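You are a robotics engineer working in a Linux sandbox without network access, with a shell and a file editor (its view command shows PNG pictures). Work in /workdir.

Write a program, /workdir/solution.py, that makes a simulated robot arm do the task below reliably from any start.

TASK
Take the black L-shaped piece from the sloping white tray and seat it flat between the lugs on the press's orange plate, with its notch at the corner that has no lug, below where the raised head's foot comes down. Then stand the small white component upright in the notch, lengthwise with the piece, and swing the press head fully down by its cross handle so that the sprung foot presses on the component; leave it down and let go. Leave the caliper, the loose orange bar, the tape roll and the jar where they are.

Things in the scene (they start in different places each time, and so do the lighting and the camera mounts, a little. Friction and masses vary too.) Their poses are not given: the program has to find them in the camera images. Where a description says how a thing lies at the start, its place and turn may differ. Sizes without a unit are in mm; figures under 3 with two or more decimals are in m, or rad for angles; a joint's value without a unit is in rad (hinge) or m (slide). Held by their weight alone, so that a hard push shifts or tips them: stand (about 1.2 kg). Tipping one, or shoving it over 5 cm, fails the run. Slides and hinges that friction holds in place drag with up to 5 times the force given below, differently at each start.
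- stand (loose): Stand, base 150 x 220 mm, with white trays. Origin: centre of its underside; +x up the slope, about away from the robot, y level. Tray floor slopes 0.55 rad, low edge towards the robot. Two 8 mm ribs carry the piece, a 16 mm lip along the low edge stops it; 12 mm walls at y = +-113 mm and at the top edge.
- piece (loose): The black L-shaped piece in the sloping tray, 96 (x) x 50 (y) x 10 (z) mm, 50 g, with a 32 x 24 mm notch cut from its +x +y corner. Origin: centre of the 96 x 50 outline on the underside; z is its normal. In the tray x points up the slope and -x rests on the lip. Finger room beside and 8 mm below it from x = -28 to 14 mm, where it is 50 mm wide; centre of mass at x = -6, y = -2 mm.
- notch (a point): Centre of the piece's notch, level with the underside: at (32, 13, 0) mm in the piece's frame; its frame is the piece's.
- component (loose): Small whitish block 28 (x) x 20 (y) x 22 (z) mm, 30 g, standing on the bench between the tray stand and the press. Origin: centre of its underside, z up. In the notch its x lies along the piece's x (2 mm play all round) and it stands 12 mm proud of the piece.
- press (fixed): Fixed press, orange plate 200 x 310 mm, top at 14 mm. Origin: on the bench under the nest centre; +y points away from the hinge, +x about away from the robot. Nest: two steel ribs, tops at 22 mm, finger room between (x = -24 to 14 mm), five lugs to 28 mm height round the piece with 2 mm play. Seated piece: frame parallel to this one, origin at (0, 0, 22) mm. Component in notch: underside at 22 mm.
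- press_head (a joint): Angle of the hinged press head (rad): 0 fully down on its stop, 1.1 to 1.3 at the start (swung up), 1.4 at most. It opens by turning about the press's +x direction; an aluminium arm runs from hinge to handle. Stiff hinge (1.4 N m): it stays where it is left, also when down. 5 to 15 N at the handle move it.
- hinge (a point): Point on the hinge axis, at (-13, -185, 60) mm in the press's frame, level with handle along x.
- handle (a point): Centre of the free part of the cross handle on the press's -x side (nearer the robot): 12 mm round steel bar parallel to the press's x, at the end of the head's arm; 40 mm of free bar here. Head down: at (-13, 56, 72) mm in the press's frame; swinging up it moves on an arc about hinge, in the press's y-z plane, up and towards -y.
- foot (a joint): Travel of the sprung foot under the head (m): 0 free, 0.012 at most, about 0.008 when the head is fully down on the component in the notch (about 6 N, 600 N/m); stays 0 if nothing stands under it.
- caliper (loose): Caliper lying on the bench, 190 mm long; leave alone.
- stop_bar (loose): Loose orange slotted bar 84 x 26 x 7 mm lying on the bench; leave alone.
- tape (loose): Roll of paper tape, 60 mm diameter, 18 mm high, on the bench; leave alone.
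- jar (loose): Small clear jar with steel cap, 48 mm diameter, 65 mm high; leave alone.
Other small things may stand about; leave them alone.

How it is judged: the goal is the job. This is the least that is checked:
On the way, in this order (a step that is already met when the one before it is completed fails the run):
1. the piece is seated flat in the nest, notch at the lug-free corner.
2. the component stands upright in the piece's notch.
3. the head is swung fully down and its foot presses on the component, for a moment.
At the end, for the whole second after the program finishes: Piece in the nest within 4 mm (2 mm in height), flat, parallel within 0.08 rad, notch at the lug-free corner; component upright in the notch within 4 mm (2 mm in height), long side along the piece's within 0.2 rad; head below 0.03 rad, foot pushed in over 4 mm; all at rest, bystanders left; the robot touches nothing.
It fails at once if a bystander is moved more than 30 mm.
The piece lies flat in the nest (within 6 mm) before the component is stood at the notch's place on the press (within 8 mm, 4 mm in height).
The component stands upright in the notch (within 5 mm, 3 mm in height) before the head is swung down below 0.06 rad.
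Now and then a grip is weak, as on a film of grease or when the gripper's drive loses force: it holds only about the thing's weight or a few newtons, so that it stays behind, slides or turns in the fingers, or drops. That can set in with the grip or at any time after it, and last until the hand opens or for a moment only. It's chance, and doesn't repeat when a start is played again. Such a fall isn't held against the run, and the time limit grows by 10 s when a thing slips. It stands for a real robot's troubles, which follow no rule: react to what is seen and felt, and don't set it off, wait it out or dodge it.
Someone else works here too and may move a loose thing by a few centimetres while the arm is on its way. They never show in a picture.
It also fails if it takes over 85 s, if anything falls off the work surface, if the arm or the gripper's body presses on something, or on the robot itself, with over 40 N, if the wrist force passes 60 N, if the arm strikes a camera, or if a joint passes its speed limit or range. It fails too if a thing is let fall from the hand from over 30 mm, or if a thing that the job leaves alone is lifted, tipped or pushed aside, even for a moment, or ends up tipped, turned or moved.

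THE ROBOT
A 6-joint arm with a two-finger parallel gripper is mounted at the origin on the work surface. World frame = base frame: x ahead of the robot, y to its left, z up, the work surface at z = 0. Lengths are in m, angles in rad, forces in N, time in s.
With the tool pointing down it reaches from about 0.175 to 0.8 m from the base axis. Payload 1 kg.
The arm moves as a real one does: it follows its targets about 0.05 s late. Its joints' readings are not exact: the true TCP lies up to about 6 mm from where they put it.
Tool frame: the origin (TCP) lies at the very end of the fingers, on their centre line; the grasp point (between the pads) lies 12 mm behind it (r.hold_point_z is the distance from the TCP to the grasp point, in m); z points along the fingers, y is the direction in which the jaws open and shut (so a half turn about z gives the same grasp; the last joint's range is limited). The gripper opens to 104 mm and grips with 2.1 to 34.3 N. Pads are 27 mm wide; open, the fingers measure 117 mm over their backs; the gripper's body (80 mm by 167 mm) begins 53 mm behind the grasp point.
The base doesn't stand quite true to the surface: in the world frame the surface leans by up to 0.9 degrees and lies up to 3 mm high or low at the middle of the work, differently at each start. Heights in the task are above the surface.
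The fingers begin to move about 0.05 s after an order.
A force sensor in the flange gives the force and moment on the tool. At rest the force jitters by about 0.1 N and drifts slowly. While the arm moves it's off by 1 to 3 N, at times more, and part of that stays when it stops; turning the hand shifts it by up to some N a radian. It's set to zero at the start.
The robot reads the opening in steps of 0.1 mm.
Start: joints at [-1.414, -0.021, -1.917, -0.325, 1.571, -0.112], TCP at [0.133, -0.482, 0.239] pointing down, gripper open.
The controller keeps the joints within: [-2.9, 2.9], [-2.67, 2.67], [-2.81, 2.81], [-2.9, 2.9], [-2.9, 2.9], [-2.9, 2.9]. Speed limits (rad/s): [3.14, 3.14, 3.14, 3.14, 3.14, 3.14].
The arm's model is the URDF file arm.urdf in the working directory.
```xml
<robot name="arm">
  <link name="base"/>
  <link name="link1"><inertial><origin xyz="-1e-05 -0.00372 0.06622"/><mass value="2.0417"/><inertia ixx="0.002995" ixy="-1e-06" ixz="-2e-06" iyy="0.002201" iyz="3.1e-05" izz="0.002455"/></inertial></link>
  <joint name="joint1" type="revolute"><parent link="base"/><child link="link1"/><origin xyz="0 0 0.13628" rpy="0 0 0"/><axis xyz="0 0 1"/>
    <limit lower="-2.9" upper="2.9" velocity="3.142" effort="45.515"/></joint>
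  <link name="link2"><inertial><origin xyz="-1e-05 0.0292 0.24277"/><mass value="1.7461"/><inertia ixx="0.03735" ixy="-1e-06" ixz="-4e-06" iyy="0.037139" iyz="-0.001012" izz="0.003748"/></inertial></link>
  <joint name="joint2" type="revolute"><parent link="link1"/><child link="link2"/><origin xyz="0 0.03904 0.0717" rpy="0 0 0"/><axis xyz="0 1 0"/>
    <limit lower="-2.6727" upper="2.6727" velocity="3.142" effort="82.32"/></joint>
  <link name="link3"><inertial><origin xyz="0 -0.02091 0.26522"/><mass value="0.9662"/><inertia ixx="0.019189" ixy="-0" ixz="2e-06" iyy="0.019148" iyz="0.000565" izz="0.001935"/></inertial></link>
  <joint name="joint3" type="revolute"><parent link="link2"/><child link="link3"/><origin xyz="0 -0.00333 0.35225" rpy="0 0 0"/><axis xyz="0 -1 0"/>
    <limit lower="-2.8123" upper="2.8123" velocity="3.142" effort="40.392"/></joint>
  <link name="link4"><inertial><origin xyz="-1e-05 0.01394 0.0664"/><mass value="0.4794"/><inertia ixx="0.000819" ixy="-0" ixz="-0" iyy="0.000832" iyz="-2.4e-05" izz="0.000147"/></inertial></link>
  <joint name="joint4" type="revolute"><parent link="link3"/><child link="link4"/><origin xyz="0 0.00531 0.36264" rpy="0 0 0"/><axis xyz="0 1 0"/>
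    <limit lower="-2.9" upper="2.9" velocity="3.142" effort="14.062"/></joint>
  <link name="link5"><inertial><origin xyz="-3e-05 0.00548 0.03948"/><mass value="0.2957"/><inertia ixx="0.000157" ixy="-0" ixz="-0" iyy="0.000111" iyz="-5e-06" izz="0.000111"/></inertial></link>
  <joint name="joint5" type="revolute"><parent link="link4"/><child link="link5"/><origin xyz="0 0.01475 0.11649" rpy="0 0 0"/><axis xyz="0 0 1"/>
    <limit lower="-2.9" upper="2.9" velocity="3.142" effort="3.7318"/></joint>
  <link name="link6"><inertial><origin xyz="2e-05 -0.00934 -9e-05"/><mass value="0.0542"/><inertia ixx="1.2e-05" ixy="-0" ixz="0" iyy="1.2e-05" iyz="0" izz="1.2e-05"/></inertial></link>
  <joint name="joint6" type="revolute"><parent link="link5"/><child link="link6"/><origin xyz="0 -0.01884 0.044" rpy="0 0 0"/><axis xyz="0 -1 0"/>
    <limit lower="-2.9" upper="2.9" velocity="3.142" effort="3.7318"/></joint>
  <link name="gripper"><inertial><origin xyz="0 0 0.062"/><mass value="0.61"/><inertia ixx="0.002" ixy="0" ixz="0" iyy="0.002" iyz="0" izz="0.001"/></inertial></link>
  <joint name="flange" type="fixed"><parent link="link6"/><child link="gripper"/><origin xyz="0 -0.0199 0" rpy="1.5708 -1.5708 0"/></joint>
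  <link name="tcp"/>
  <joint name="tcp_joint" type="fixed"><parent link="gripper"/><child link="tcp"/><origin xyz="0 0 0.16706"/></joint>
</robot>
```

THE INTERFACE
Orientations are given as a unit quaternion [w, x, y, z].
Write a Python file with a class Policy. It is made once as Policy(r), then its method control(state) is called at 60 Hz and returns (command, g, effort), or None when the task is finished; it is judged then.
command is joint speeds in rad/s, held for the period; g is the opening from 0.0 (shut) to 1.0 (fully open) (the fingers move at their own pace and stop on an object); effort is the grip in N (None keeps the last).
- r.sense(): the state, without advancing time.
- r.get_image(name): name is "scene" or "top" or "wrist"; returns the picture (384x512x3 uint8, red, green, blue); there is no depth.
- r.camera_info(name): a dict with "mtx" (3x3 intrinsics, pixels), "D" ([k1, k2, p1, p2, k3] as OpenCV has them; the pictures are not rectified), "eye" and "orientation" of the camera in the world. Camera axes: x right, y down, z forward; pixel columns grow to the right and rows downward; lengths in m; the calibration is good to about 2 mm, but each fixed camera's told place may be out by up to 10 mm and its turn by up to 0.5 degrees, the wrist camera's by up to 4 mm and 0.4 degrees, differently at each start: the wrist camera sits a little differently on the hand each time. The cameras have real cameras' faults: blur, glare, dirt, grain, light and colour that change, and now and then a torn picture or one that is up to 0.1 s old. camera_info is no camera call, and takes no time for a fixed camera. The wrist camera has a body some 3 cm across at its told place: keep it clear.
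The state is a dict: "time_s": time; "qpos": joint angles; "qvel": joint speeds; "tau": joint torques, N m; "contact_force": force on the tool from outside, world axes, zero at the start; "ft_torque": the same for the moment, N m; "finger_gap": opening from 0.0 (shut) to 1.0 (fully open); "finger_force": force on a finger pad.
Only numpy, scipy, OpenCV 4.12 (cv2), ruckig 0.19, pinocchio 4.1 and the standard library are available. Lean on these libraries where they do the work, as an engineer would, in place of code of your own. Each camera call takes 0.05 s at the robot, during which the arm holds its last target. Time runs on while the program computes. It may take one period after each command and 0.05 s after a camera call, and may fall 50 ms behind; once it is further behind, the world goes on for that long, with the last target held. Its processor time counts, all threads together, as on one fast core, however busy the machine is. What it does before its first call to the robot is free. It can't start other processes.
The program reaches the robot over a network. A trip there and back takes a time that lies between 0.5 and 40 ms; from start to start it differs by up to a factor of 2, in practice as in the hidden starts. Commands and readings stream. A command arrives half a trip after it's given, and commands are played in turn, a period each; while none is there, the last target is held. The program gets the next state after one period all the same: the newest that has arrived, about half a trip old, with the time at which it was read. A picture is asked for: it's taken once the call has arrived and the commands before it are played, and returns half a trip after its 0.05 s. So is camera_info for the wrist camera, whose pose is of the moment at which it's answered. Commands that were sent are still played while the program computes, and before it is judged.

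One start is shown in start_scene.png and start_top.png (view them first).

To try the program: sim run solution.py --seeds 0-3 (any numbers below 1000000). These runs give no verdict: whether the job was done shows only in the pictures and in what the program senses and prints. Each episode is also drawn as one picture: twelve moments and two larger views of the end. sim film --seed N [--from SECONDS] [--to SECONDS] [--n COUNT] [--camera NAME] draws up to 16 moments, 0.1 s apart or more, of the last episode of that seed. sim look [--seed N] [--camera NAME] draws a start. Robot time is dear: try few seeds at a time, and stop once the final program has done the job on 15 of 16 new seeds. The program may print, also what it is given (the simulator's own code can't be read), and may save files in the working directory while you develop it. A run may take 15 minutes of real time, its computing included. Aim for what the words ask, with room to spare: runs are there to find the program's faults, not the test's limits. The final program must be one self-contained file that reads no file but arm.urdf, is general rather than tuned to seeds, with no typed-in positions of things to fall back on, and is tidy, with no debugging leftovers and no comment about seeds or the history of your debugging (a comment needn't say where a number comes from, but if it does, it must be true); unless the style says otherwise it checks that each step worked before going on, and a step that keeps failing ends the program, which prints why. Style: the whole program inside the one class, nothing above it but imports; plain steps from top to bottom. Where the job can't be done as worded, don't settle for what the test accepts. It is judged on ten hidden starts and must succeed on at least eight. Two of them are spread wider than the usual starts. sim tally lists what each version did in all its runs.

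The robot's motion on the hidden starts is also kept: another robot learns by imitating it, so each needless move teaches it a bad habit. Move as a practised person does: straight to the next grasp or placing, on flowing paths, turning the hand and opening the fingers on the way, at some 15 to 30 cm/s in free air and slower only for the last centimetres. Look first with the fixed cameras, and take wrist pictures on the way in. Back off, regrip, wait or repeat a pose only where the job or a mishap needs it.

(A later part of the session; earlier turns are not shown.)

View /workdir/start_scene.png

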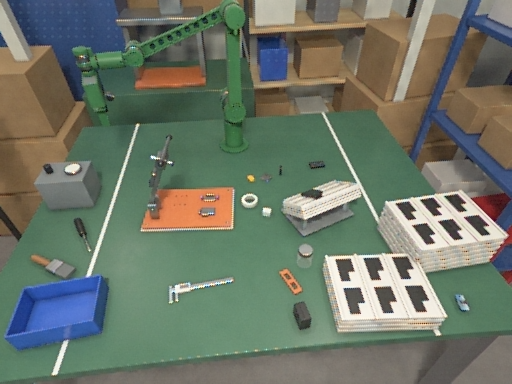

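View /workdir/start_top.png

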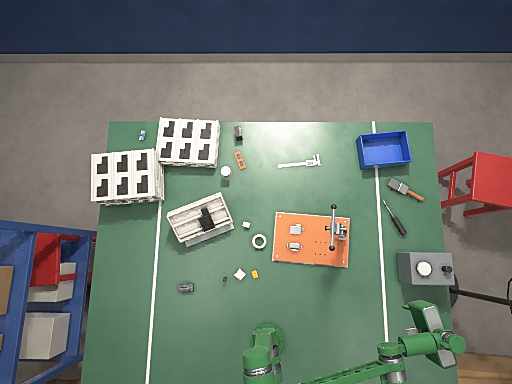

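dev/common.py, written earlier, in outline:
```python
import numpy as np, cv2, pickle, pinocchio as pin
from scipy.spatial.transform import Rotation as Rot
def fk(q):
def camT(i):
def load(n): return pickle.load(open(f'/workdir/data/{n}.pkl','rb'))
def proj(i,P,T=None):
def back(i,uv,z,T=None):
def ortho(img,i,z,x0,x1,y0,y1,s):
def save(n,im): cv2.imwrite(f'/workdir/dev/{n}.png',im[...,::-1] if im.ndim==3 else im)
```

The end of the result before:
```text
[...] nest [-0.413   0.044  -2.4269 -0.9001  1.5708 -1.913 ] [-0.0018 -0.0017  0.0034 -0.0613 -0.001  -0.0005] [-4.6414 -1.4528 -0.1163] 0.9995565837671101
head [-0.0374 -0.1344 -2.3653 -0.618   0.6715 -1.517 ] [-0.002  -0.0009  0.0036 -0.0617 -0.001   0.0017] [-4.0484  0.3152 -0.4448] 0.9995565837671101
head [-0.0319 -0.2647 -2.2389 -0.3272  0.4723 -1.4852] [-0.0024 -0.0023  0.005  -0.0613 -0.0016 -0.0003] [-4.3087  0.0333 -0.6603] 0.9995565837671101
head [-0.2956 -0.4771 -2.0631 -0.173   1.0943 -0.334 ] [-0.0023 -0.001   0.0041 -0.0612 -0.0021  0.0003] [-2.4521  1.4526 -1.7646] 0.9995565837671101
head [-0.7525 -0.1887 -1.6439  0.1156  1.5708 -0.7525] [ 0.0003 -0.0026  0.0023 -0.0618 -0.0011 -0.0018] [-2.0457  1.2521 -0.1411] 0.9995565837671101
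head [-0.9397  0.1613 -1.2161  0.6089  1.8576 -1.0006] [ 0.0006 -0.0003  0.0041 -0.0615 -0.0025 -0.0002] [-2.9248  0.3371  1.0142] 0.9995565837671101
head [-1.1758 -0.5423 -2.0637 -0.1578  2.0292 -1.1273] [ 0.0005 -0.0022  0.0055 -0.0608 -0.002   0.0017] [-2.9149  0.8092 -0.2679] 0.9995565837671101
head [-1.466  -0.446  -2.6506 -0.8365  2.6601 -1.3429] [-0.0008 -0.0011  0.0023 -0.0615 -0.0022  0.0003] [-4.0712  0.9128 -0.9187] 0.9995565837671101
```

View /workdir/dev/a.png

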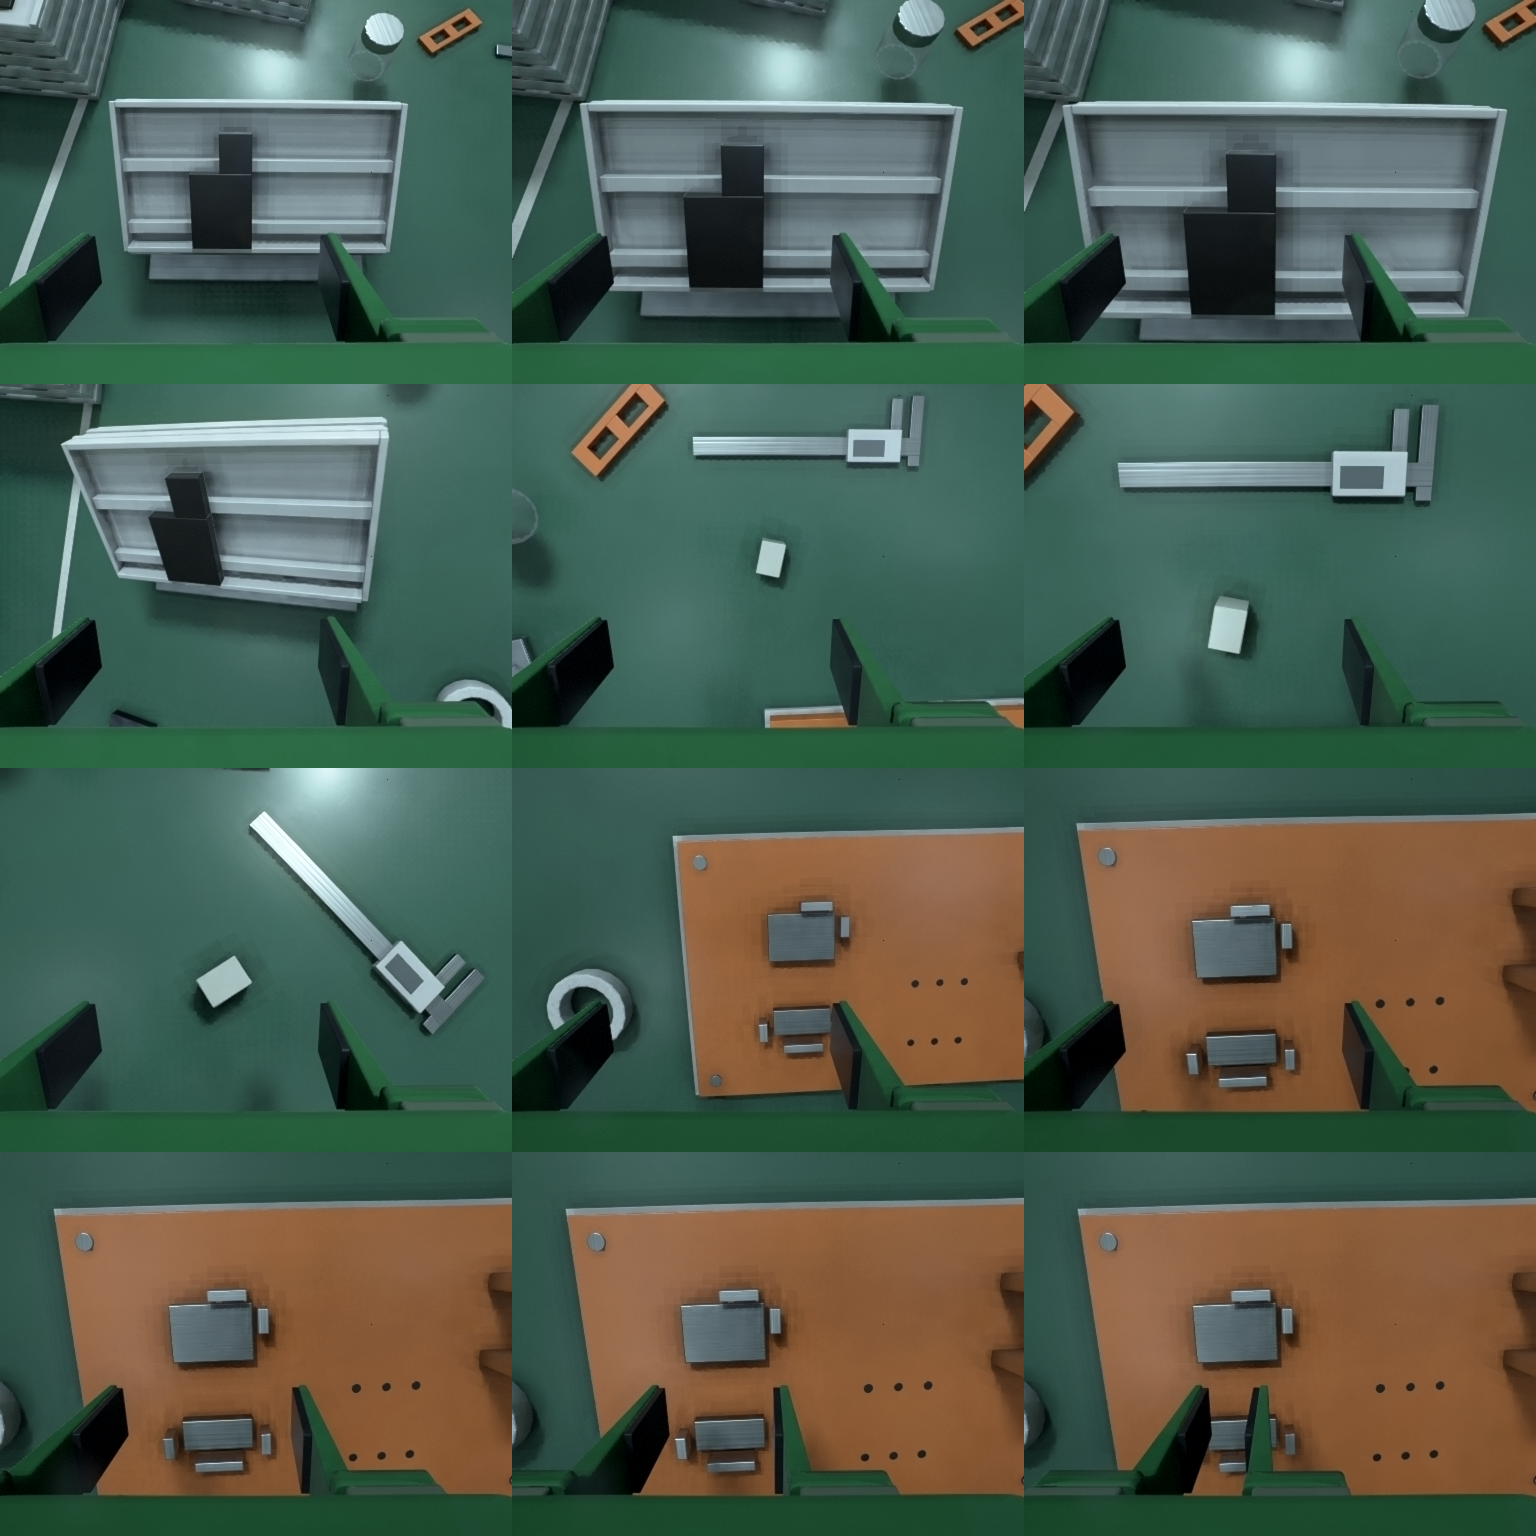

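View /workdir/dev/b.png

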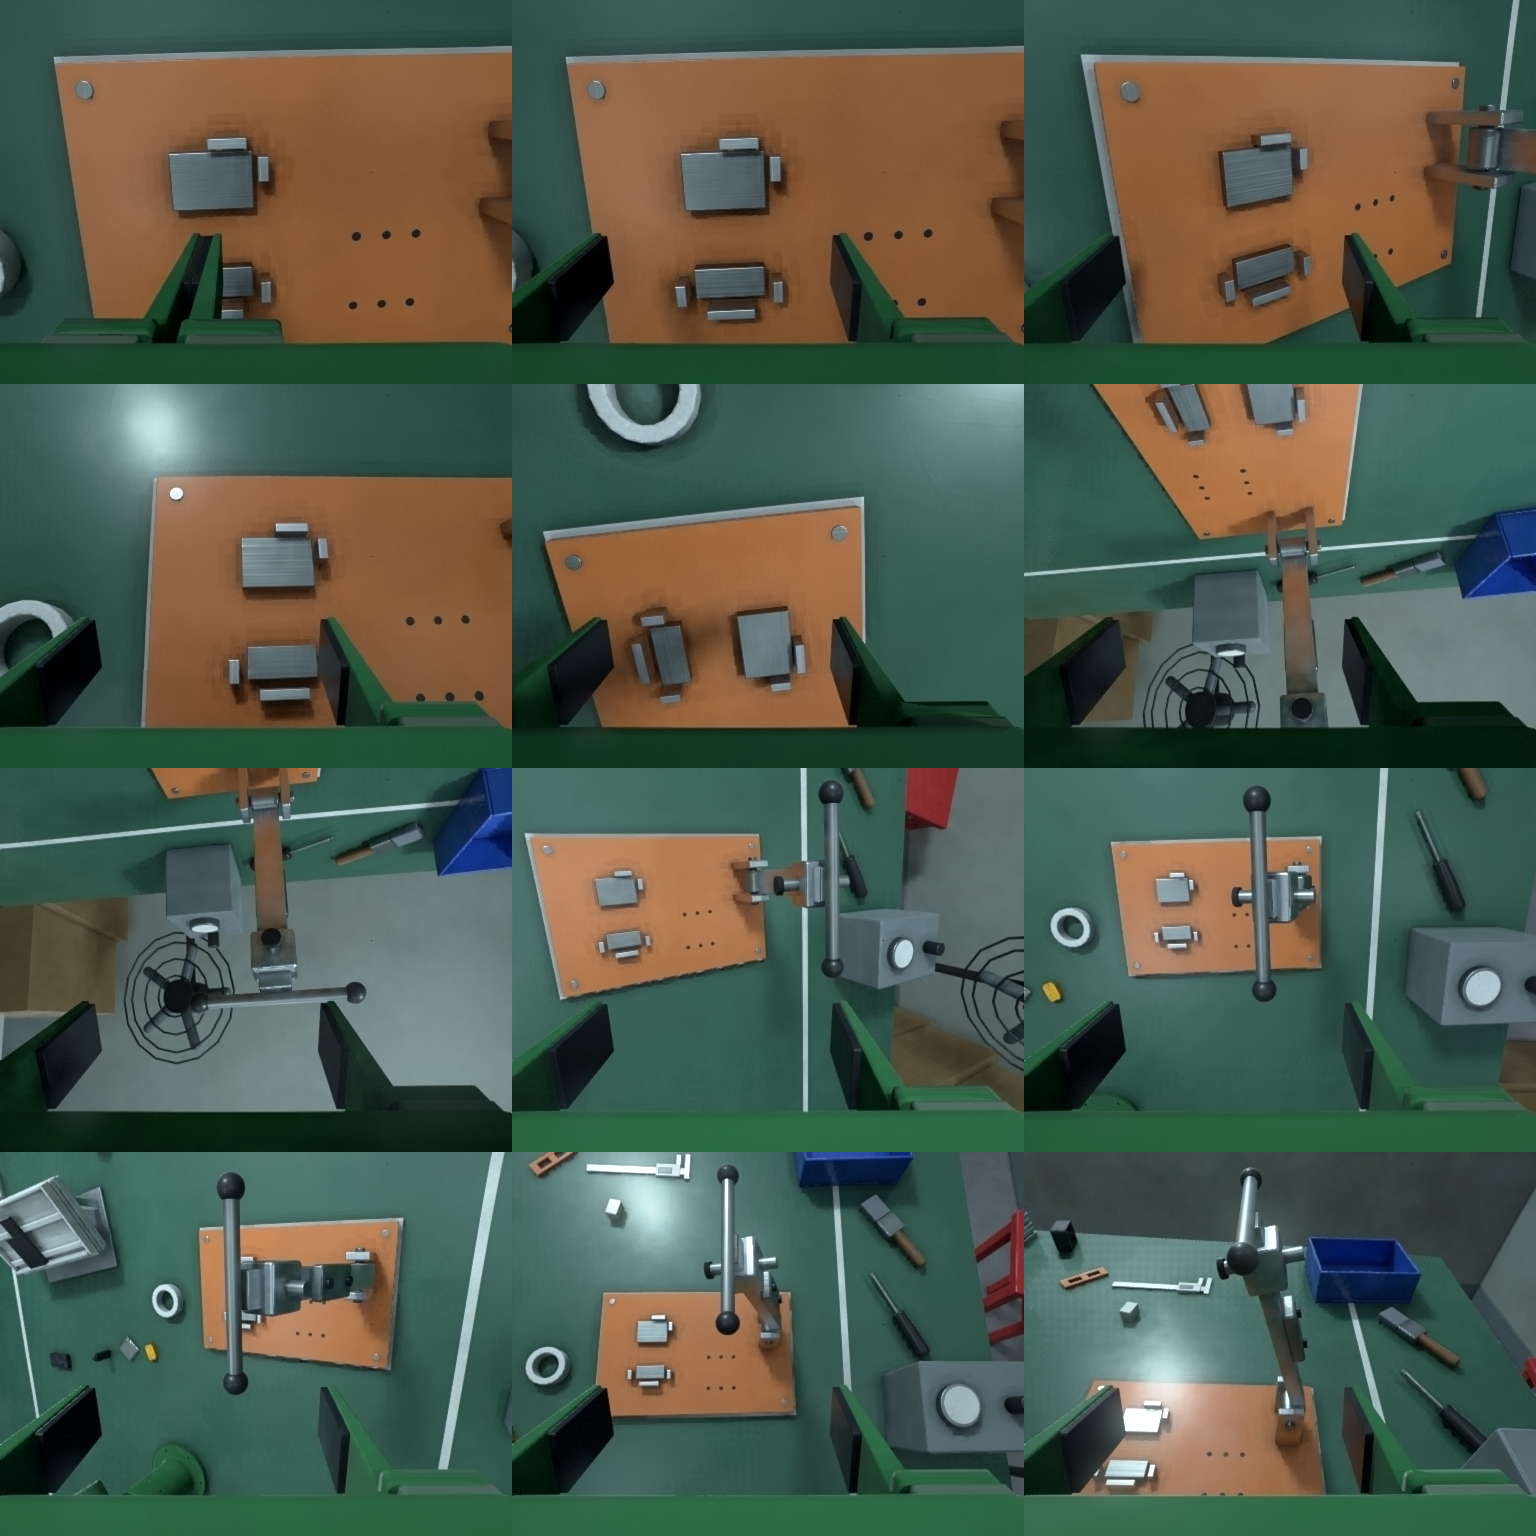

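```bash
cd /workdir; sim film --seed 7 --from 10 --to 20 --n 4 --camera scene; cd dev; python -c "
from common import *
d=load('survey'); sh=d['sh']
up=lambda im,f: cv2.resize((255*(im/255.)**.6).astype('u1'),None,fx=f,fy=f,interpolation=cv2.INTER_CUBIC)
save('a',np.vstack([up(sh[9]['im'][220:384,0:400],4),up(sh[11]['im'][220:384,0:400],4)]))
"
```

View /workdir/pics/film_25_7.png

View /workdir/dev/a.png

```text
picture: /workdir/pics/part_0_7.png
```

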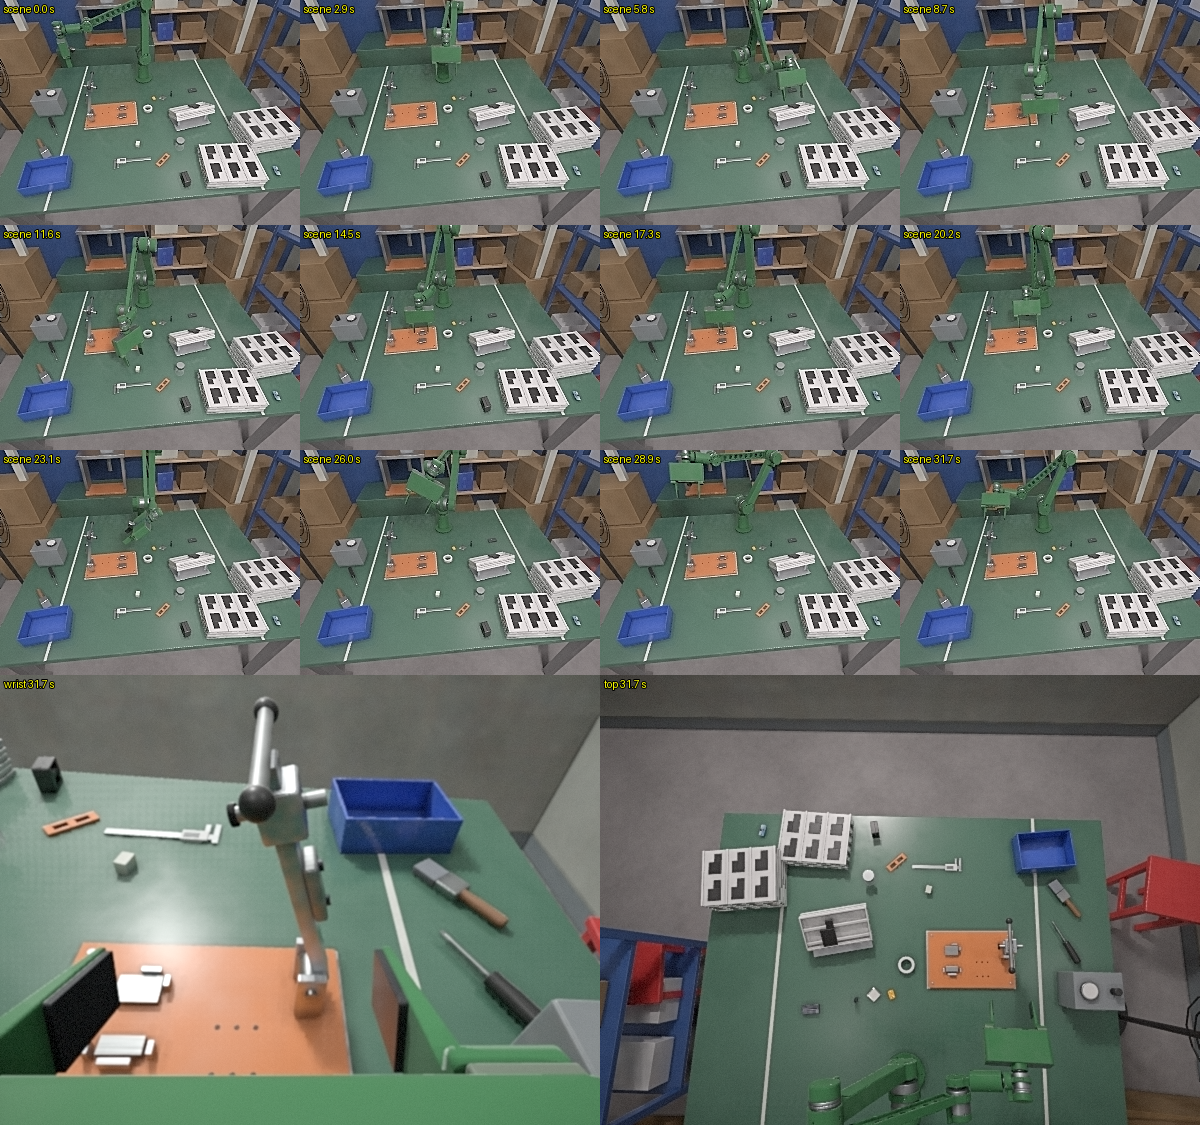

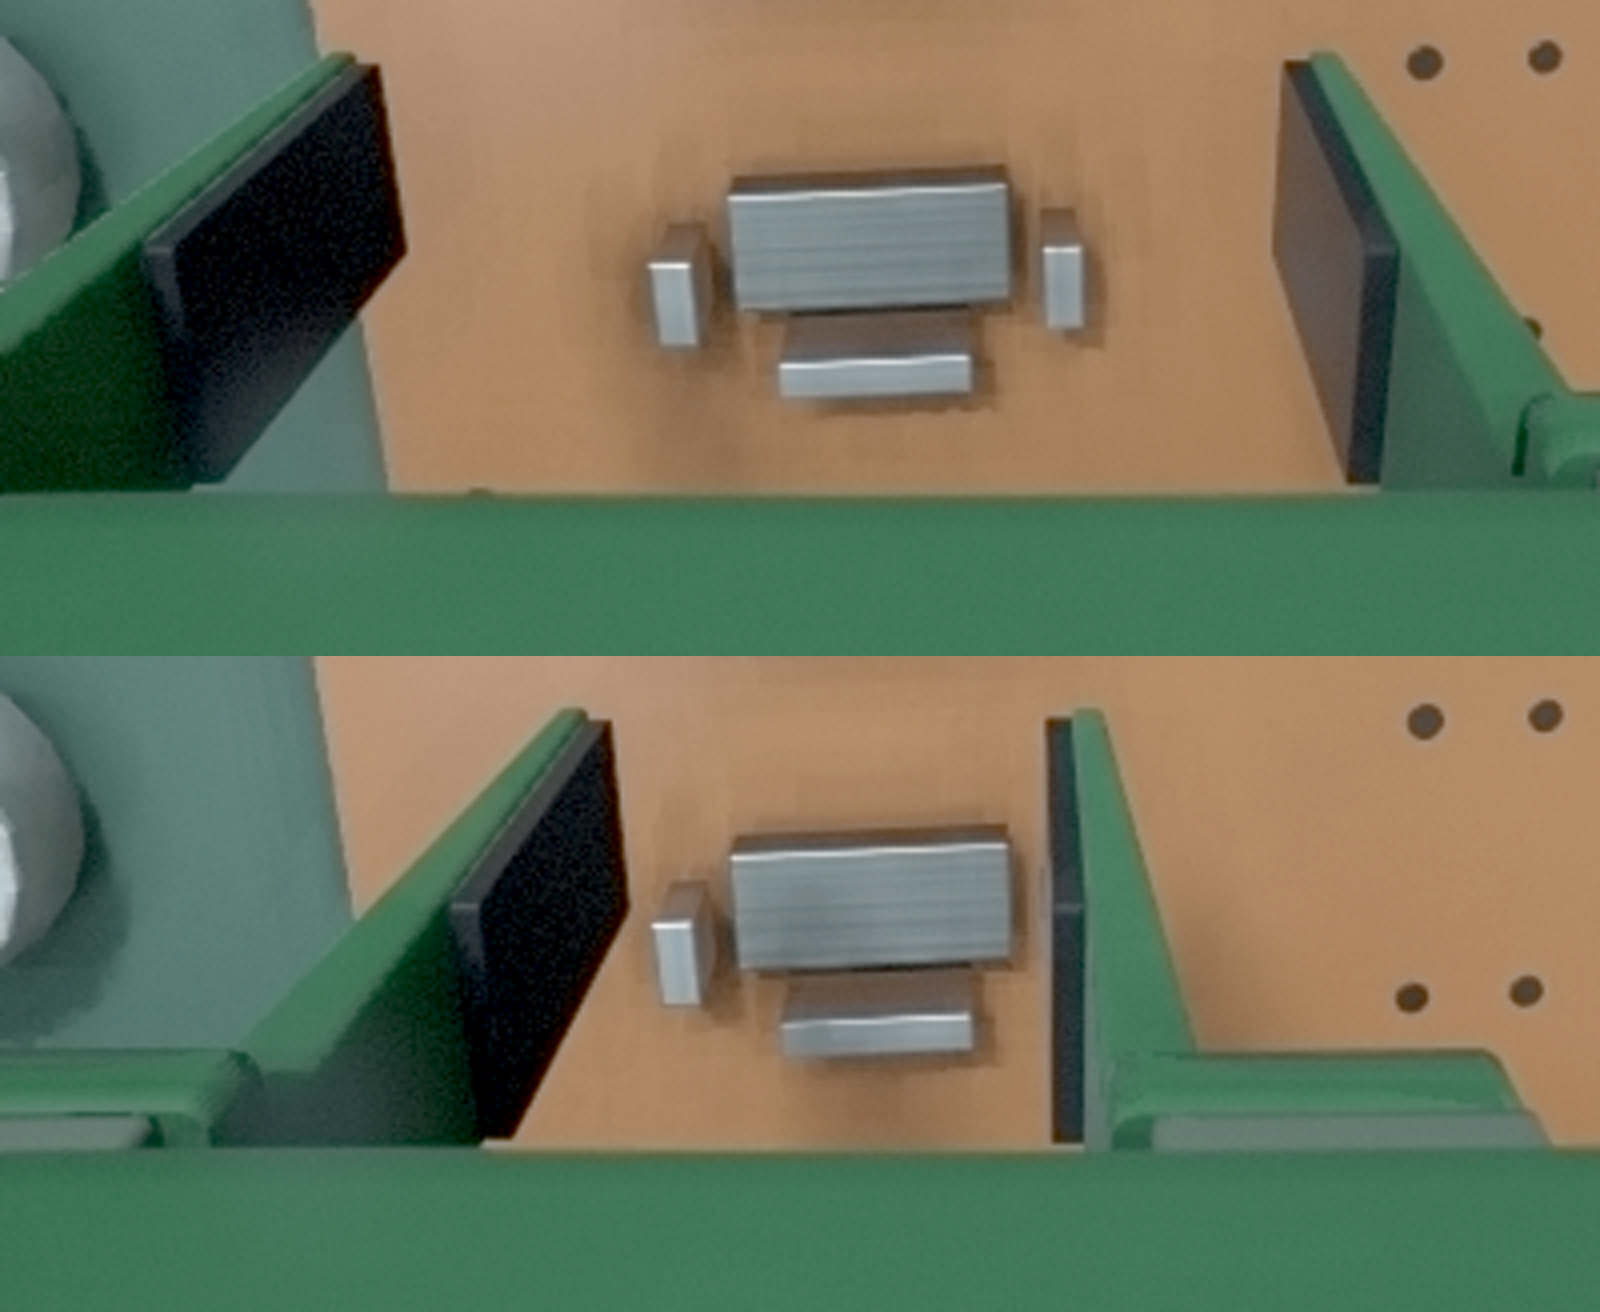

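```bash
cd /workdir/dev; cat > m1.py <<'E'
from common import *
from scipy.optimize import least_squares
d=load('survey'); sh=d['sh']
X=np.linalg.inv(fk(sh[9]['st']['qpos']))@camT(sh[9]['i']); print(X)
i=sh[9]['i']
# clicked pad corners (4x crops): shot 9 gap 104, shot 11 gap 49.9
def px(u,v,k): return ((u+.5)/4-.5,(v-656*k+.5)/4-.5+220)
obs=[(9,-1,1,0,px(378,65,0)),(9,-1,-1,0,px(407,250,0)),(9,-1,1,1,px(170,250,0)),(9,-1,-1,1,px(222,483,0)),
(9,1,1,0,px(1285,61,0)),(9,1,-1,0,px(1273,250,0)),(9,1,1,1,px(1364,250,0)),(9,1,-1,1,px(1349,483,0)),
(11,-1,1,0,px(610,720,1)),(11,-1,-1,0,px(629,907,1)),(11,-1,1,1,px(480,905,1)),(11,-1,-1,1,px(512,1138,1)),
(11,1,1,0,px(1046,718,1)),(11,1,-1,0,px(1051,907,1)),(11,1,-1,1,px(1053,1141,1))]
def res(p):
    T=X@pin.exp6(p[:6]).homogeneous; r=[]
    for k,s,a,b,uv in obs:
        g=sh[k]['st']['finger_gap']*.104
        r+=list(proj(i,[a*p[6],s*(g/2+p[8]),-b*p[7]],T)[0]-uv)
    return np.r_[r,p[:3]/.003*.3,p[3:6]/.004*.3]
o=least_squares(res,[0]*6+[.0135,.04,0],x_scale=.01); print(o.x*1000,o.fun)
T=X@pin.exp6(o.x[:6]).homogeneous
for k in (9,):
  up=lambda im: (255*(im/255.)**.6).astype('u1')
  W=fk(sh[k]['st']['qpos'])@T
  I=dict(i)
  print(back(i,[px(765,176,0)],.022,W))
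import pickle; pickle.dump(T,open('T7.pkl','wb'))
ims=[]
for k,z in ((13,.022),(16,.022)):
    W=fk(sh[k]['st']['qpos'])@T; I=dict(i,eye=W[:3,3],orientation=Rot.from_matrix(W[:3,:3]).as_quat(scalar_first=True))
    ims.append(ortho(sh[k]['im'],I,z,.28,.51,-.33,-.05,.0003))
save('a',np.hstack(ims))
E
python m1.py
```

View /workdir/dev/a.png

```text
[[ 0.0003 -0.9602 -0.2794  0.0757]
 [ 1.      0.0008 -0.0015  0.0212]
 [ 0.0017 -0.2794  0.9602 -0.1472]
 [ 0.      0.      0.      1.    ]]
[ 1.8403 -0.475   2.4289 -3.3667 -2.4441  5.4891 12.117  40.0528  0.0385] [ 0.0752 -0.3381  0.041   0.0899  0.6775 -0.0843 -0.2518 -0.1579 -0.1247  0.1009  0.2488 -0.0287  0.6709 -0.2725 -0.3066 -0.1705  0.0528 -0.0706  0.1391
  0.0838 -0.463   0.4016 -0.2135  0.299   0.2638  0.1992 -0.9634  0.0972  0.0344 -0.1147  0.184  -0.0475  0.2429 -0.2525 -0.1833  0.4117]
[[ 0.3743 -0.1417  0.022 ]]
```

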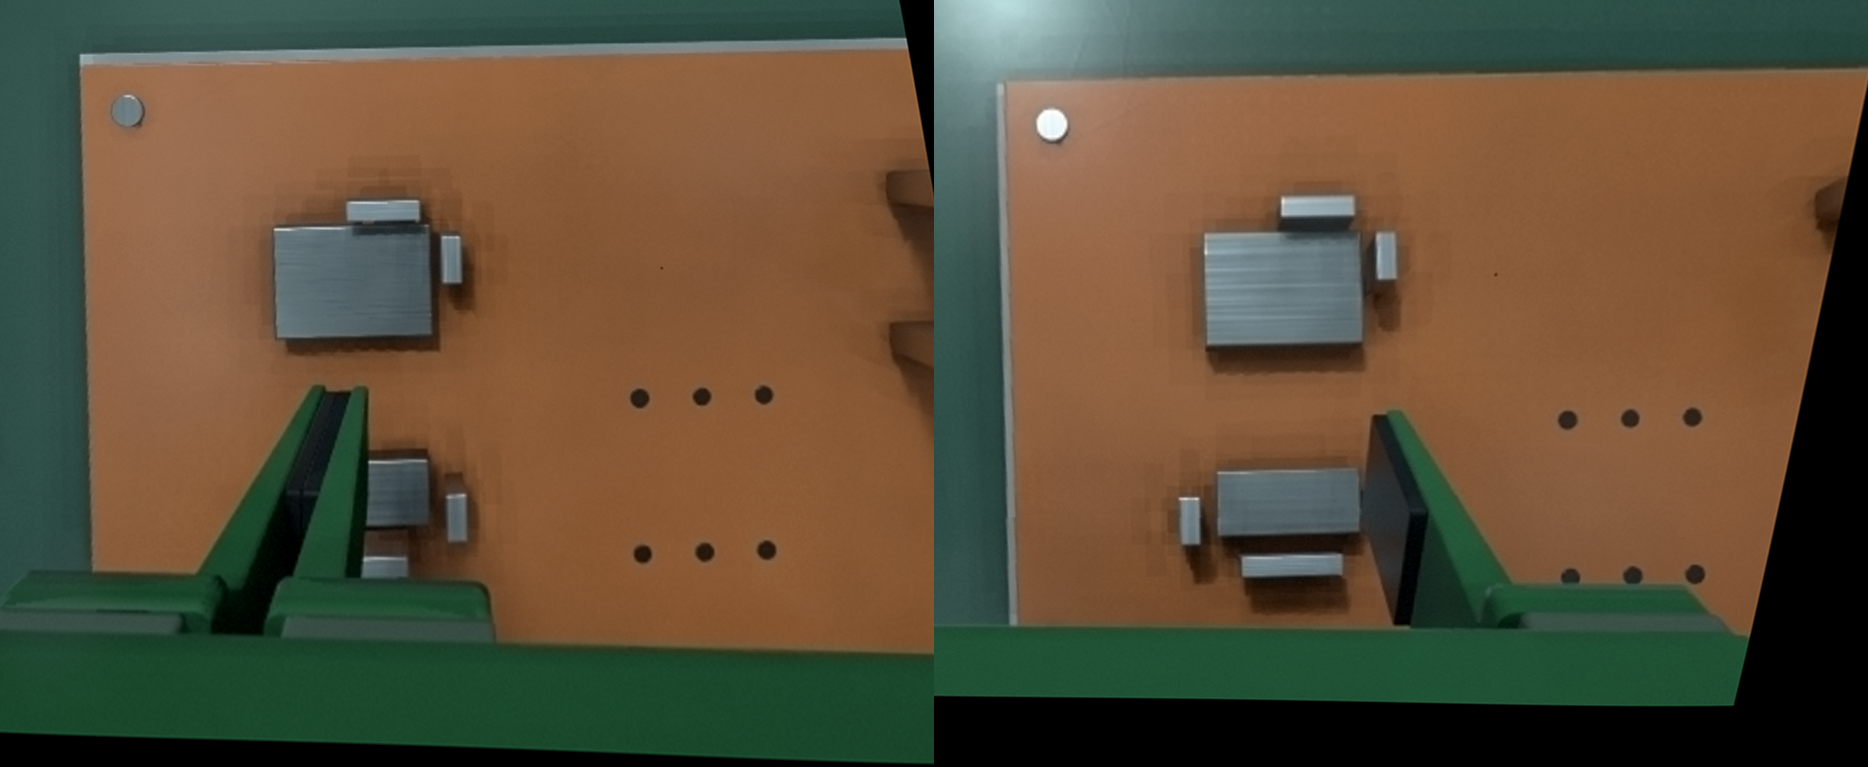

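```bash
cd /workdir/dev; cat > vis.py <<'E'
from common import *
from types import SimpleNamespace as NS
import itertools
def box(x0,x1,y0,y1,z0,z1): return np.array(list(itertools.product((x0,x1),(y0,y1),(z0,z1))),float)/1000
def disc(x,y,z,r,n=10):
    a=np.arange(n)*2*np.pi/n; return np.c_[x+r*np.cos(a),y+r*np.sin(a),np.full(n,z)]/1000
def mkview(im,info,T):
    K=np.array(info['mtx']); mx,my=cv2.initUndistortRectifyMap(K,np.array(info['D']),None,K,(512,384),cv2.CV_32FC1)
    rgb=cv2.GaussianBlur(cv2.remap(im,mx,my,cv2.INTER_CUBIC,borderMode=cv2.BORDER_REPLICATE).astype('f4'),(0,0),.7)
    return NS(rgb=rgb,K=K,T=T)
def pj(v,T,P):
    A=v.K@(np.linalg.inv(v.T)@T)[:3]; h=P@A[:,:3].T+A[:,3]; return h[:,:2]/h[:,2:]
def draw(v,T,solids,f=3,im=None,col=(255,255,0)):
    if im is None: im=cv2.resize((255*(v.rgb.clip(0,255)/255)**.7).astype('u1'),None,fx=f,fy=f,interpolation=cv2.INTER_CUBIC)
    for s in solids:
        h=cv2.convexHull(((pj(v,T,s)+.5)*f-.5).astype('f4')); cv2.polylines(im,[(h*16).astype('i4')],True,col,1,cv2.LINE_AA,4)
    return im
def pose(x,y,z,yaw=0,pitch=0,roll=0):
    T=np.eye(4); T[:3,:3]=Rot.from_euler('ZYX',[yaw,pitch,roll]).as_matrix(); T[:3,3]=x,y,z; return T
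def samples(v,T,solids,step=3):
    out=[]
    for k,s in enumerate(solids):
        uv=pj(v,T,s); h=cv2.convexHull(uv.astype('f4'),returnPoints=False).ravel()
        for a,b in zip(h,np.roll(h,-1)):
            d=uv[b]-uv[a]; L=np.hypot(*d); n=max(1,int(L/step)); 
            if L<.5: continue
            for t in (np.arange(n)+.5)/n:
                if n>3 and (t*L<2 or (1-t)*L<2): continue
                out.append((k,a,b,t,d[1]/L,-d[0]/L))
    return np.array(out)
def edge(ch,uv,n,reach):
    s=np.arange(-reach-1,reach+1.01,.5); m=(uv[:,None]+n[:,None]*s[:,None]).astype('f4')
    p=cv2.remap(ch,m,None,cv2.INTER_CUBIC); g=p[:,:-2]-p[:,2:]; s=s[1:-1]
    if g.ndim==3: g=np.linalg.norm(g,axis=2)
    k=g[:,1:-1].argmax(1)+1; i=np.arange(len(k)); a,b,c=g[i,k-1],g[i,k],g[i,k+1]
    return s[k]+np.clip(.25*(c-a)/np.maximum(2*b-a-c,1e-6),-.5,.5),b
E
cat > m2.py <<'E'
from vis import *
from scipy.optimize import least_squares
sh=load('survey')['sh']; X=pickle.load(open('T7.pkl','rb'))
ks=[8,9,13,15,16,17,20,21,22,23]
V=[mkview(sh[k]['im'],sh[k]['i'],fk(sh[k]['st']['qpos'])@X) for k in ks]
# rects: x0 x1 y0 y1 z
R=np.array([[14,48,-23,23,22],[-44,-24,-21,21,22],[50,56,-21,1,28],[29,43,-33,-27,28],[-47,-33,-33,-27,28],[-47,-33,27,33,28],[-56,-50,-15,15,28],[-100,100,-230,80,14]],float)
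C=np.array([[x,y,14,2.8] for x in (-5,-52) for y in (-86,-105,-124)]+[[85,66,16,5],[-85,66,16,5]],float)
def sol(R,C): return [box(*r[:4],r[4],r[4]) for r in R]+[disc(*c) for c in C]
T0=pose(.395,-.156,0,.022)
save('a',grid([draw(v,T0,sol(R,C),2) for v in V[:4]],2))
E
python m2.py
```

View /workdir/dev/a.png

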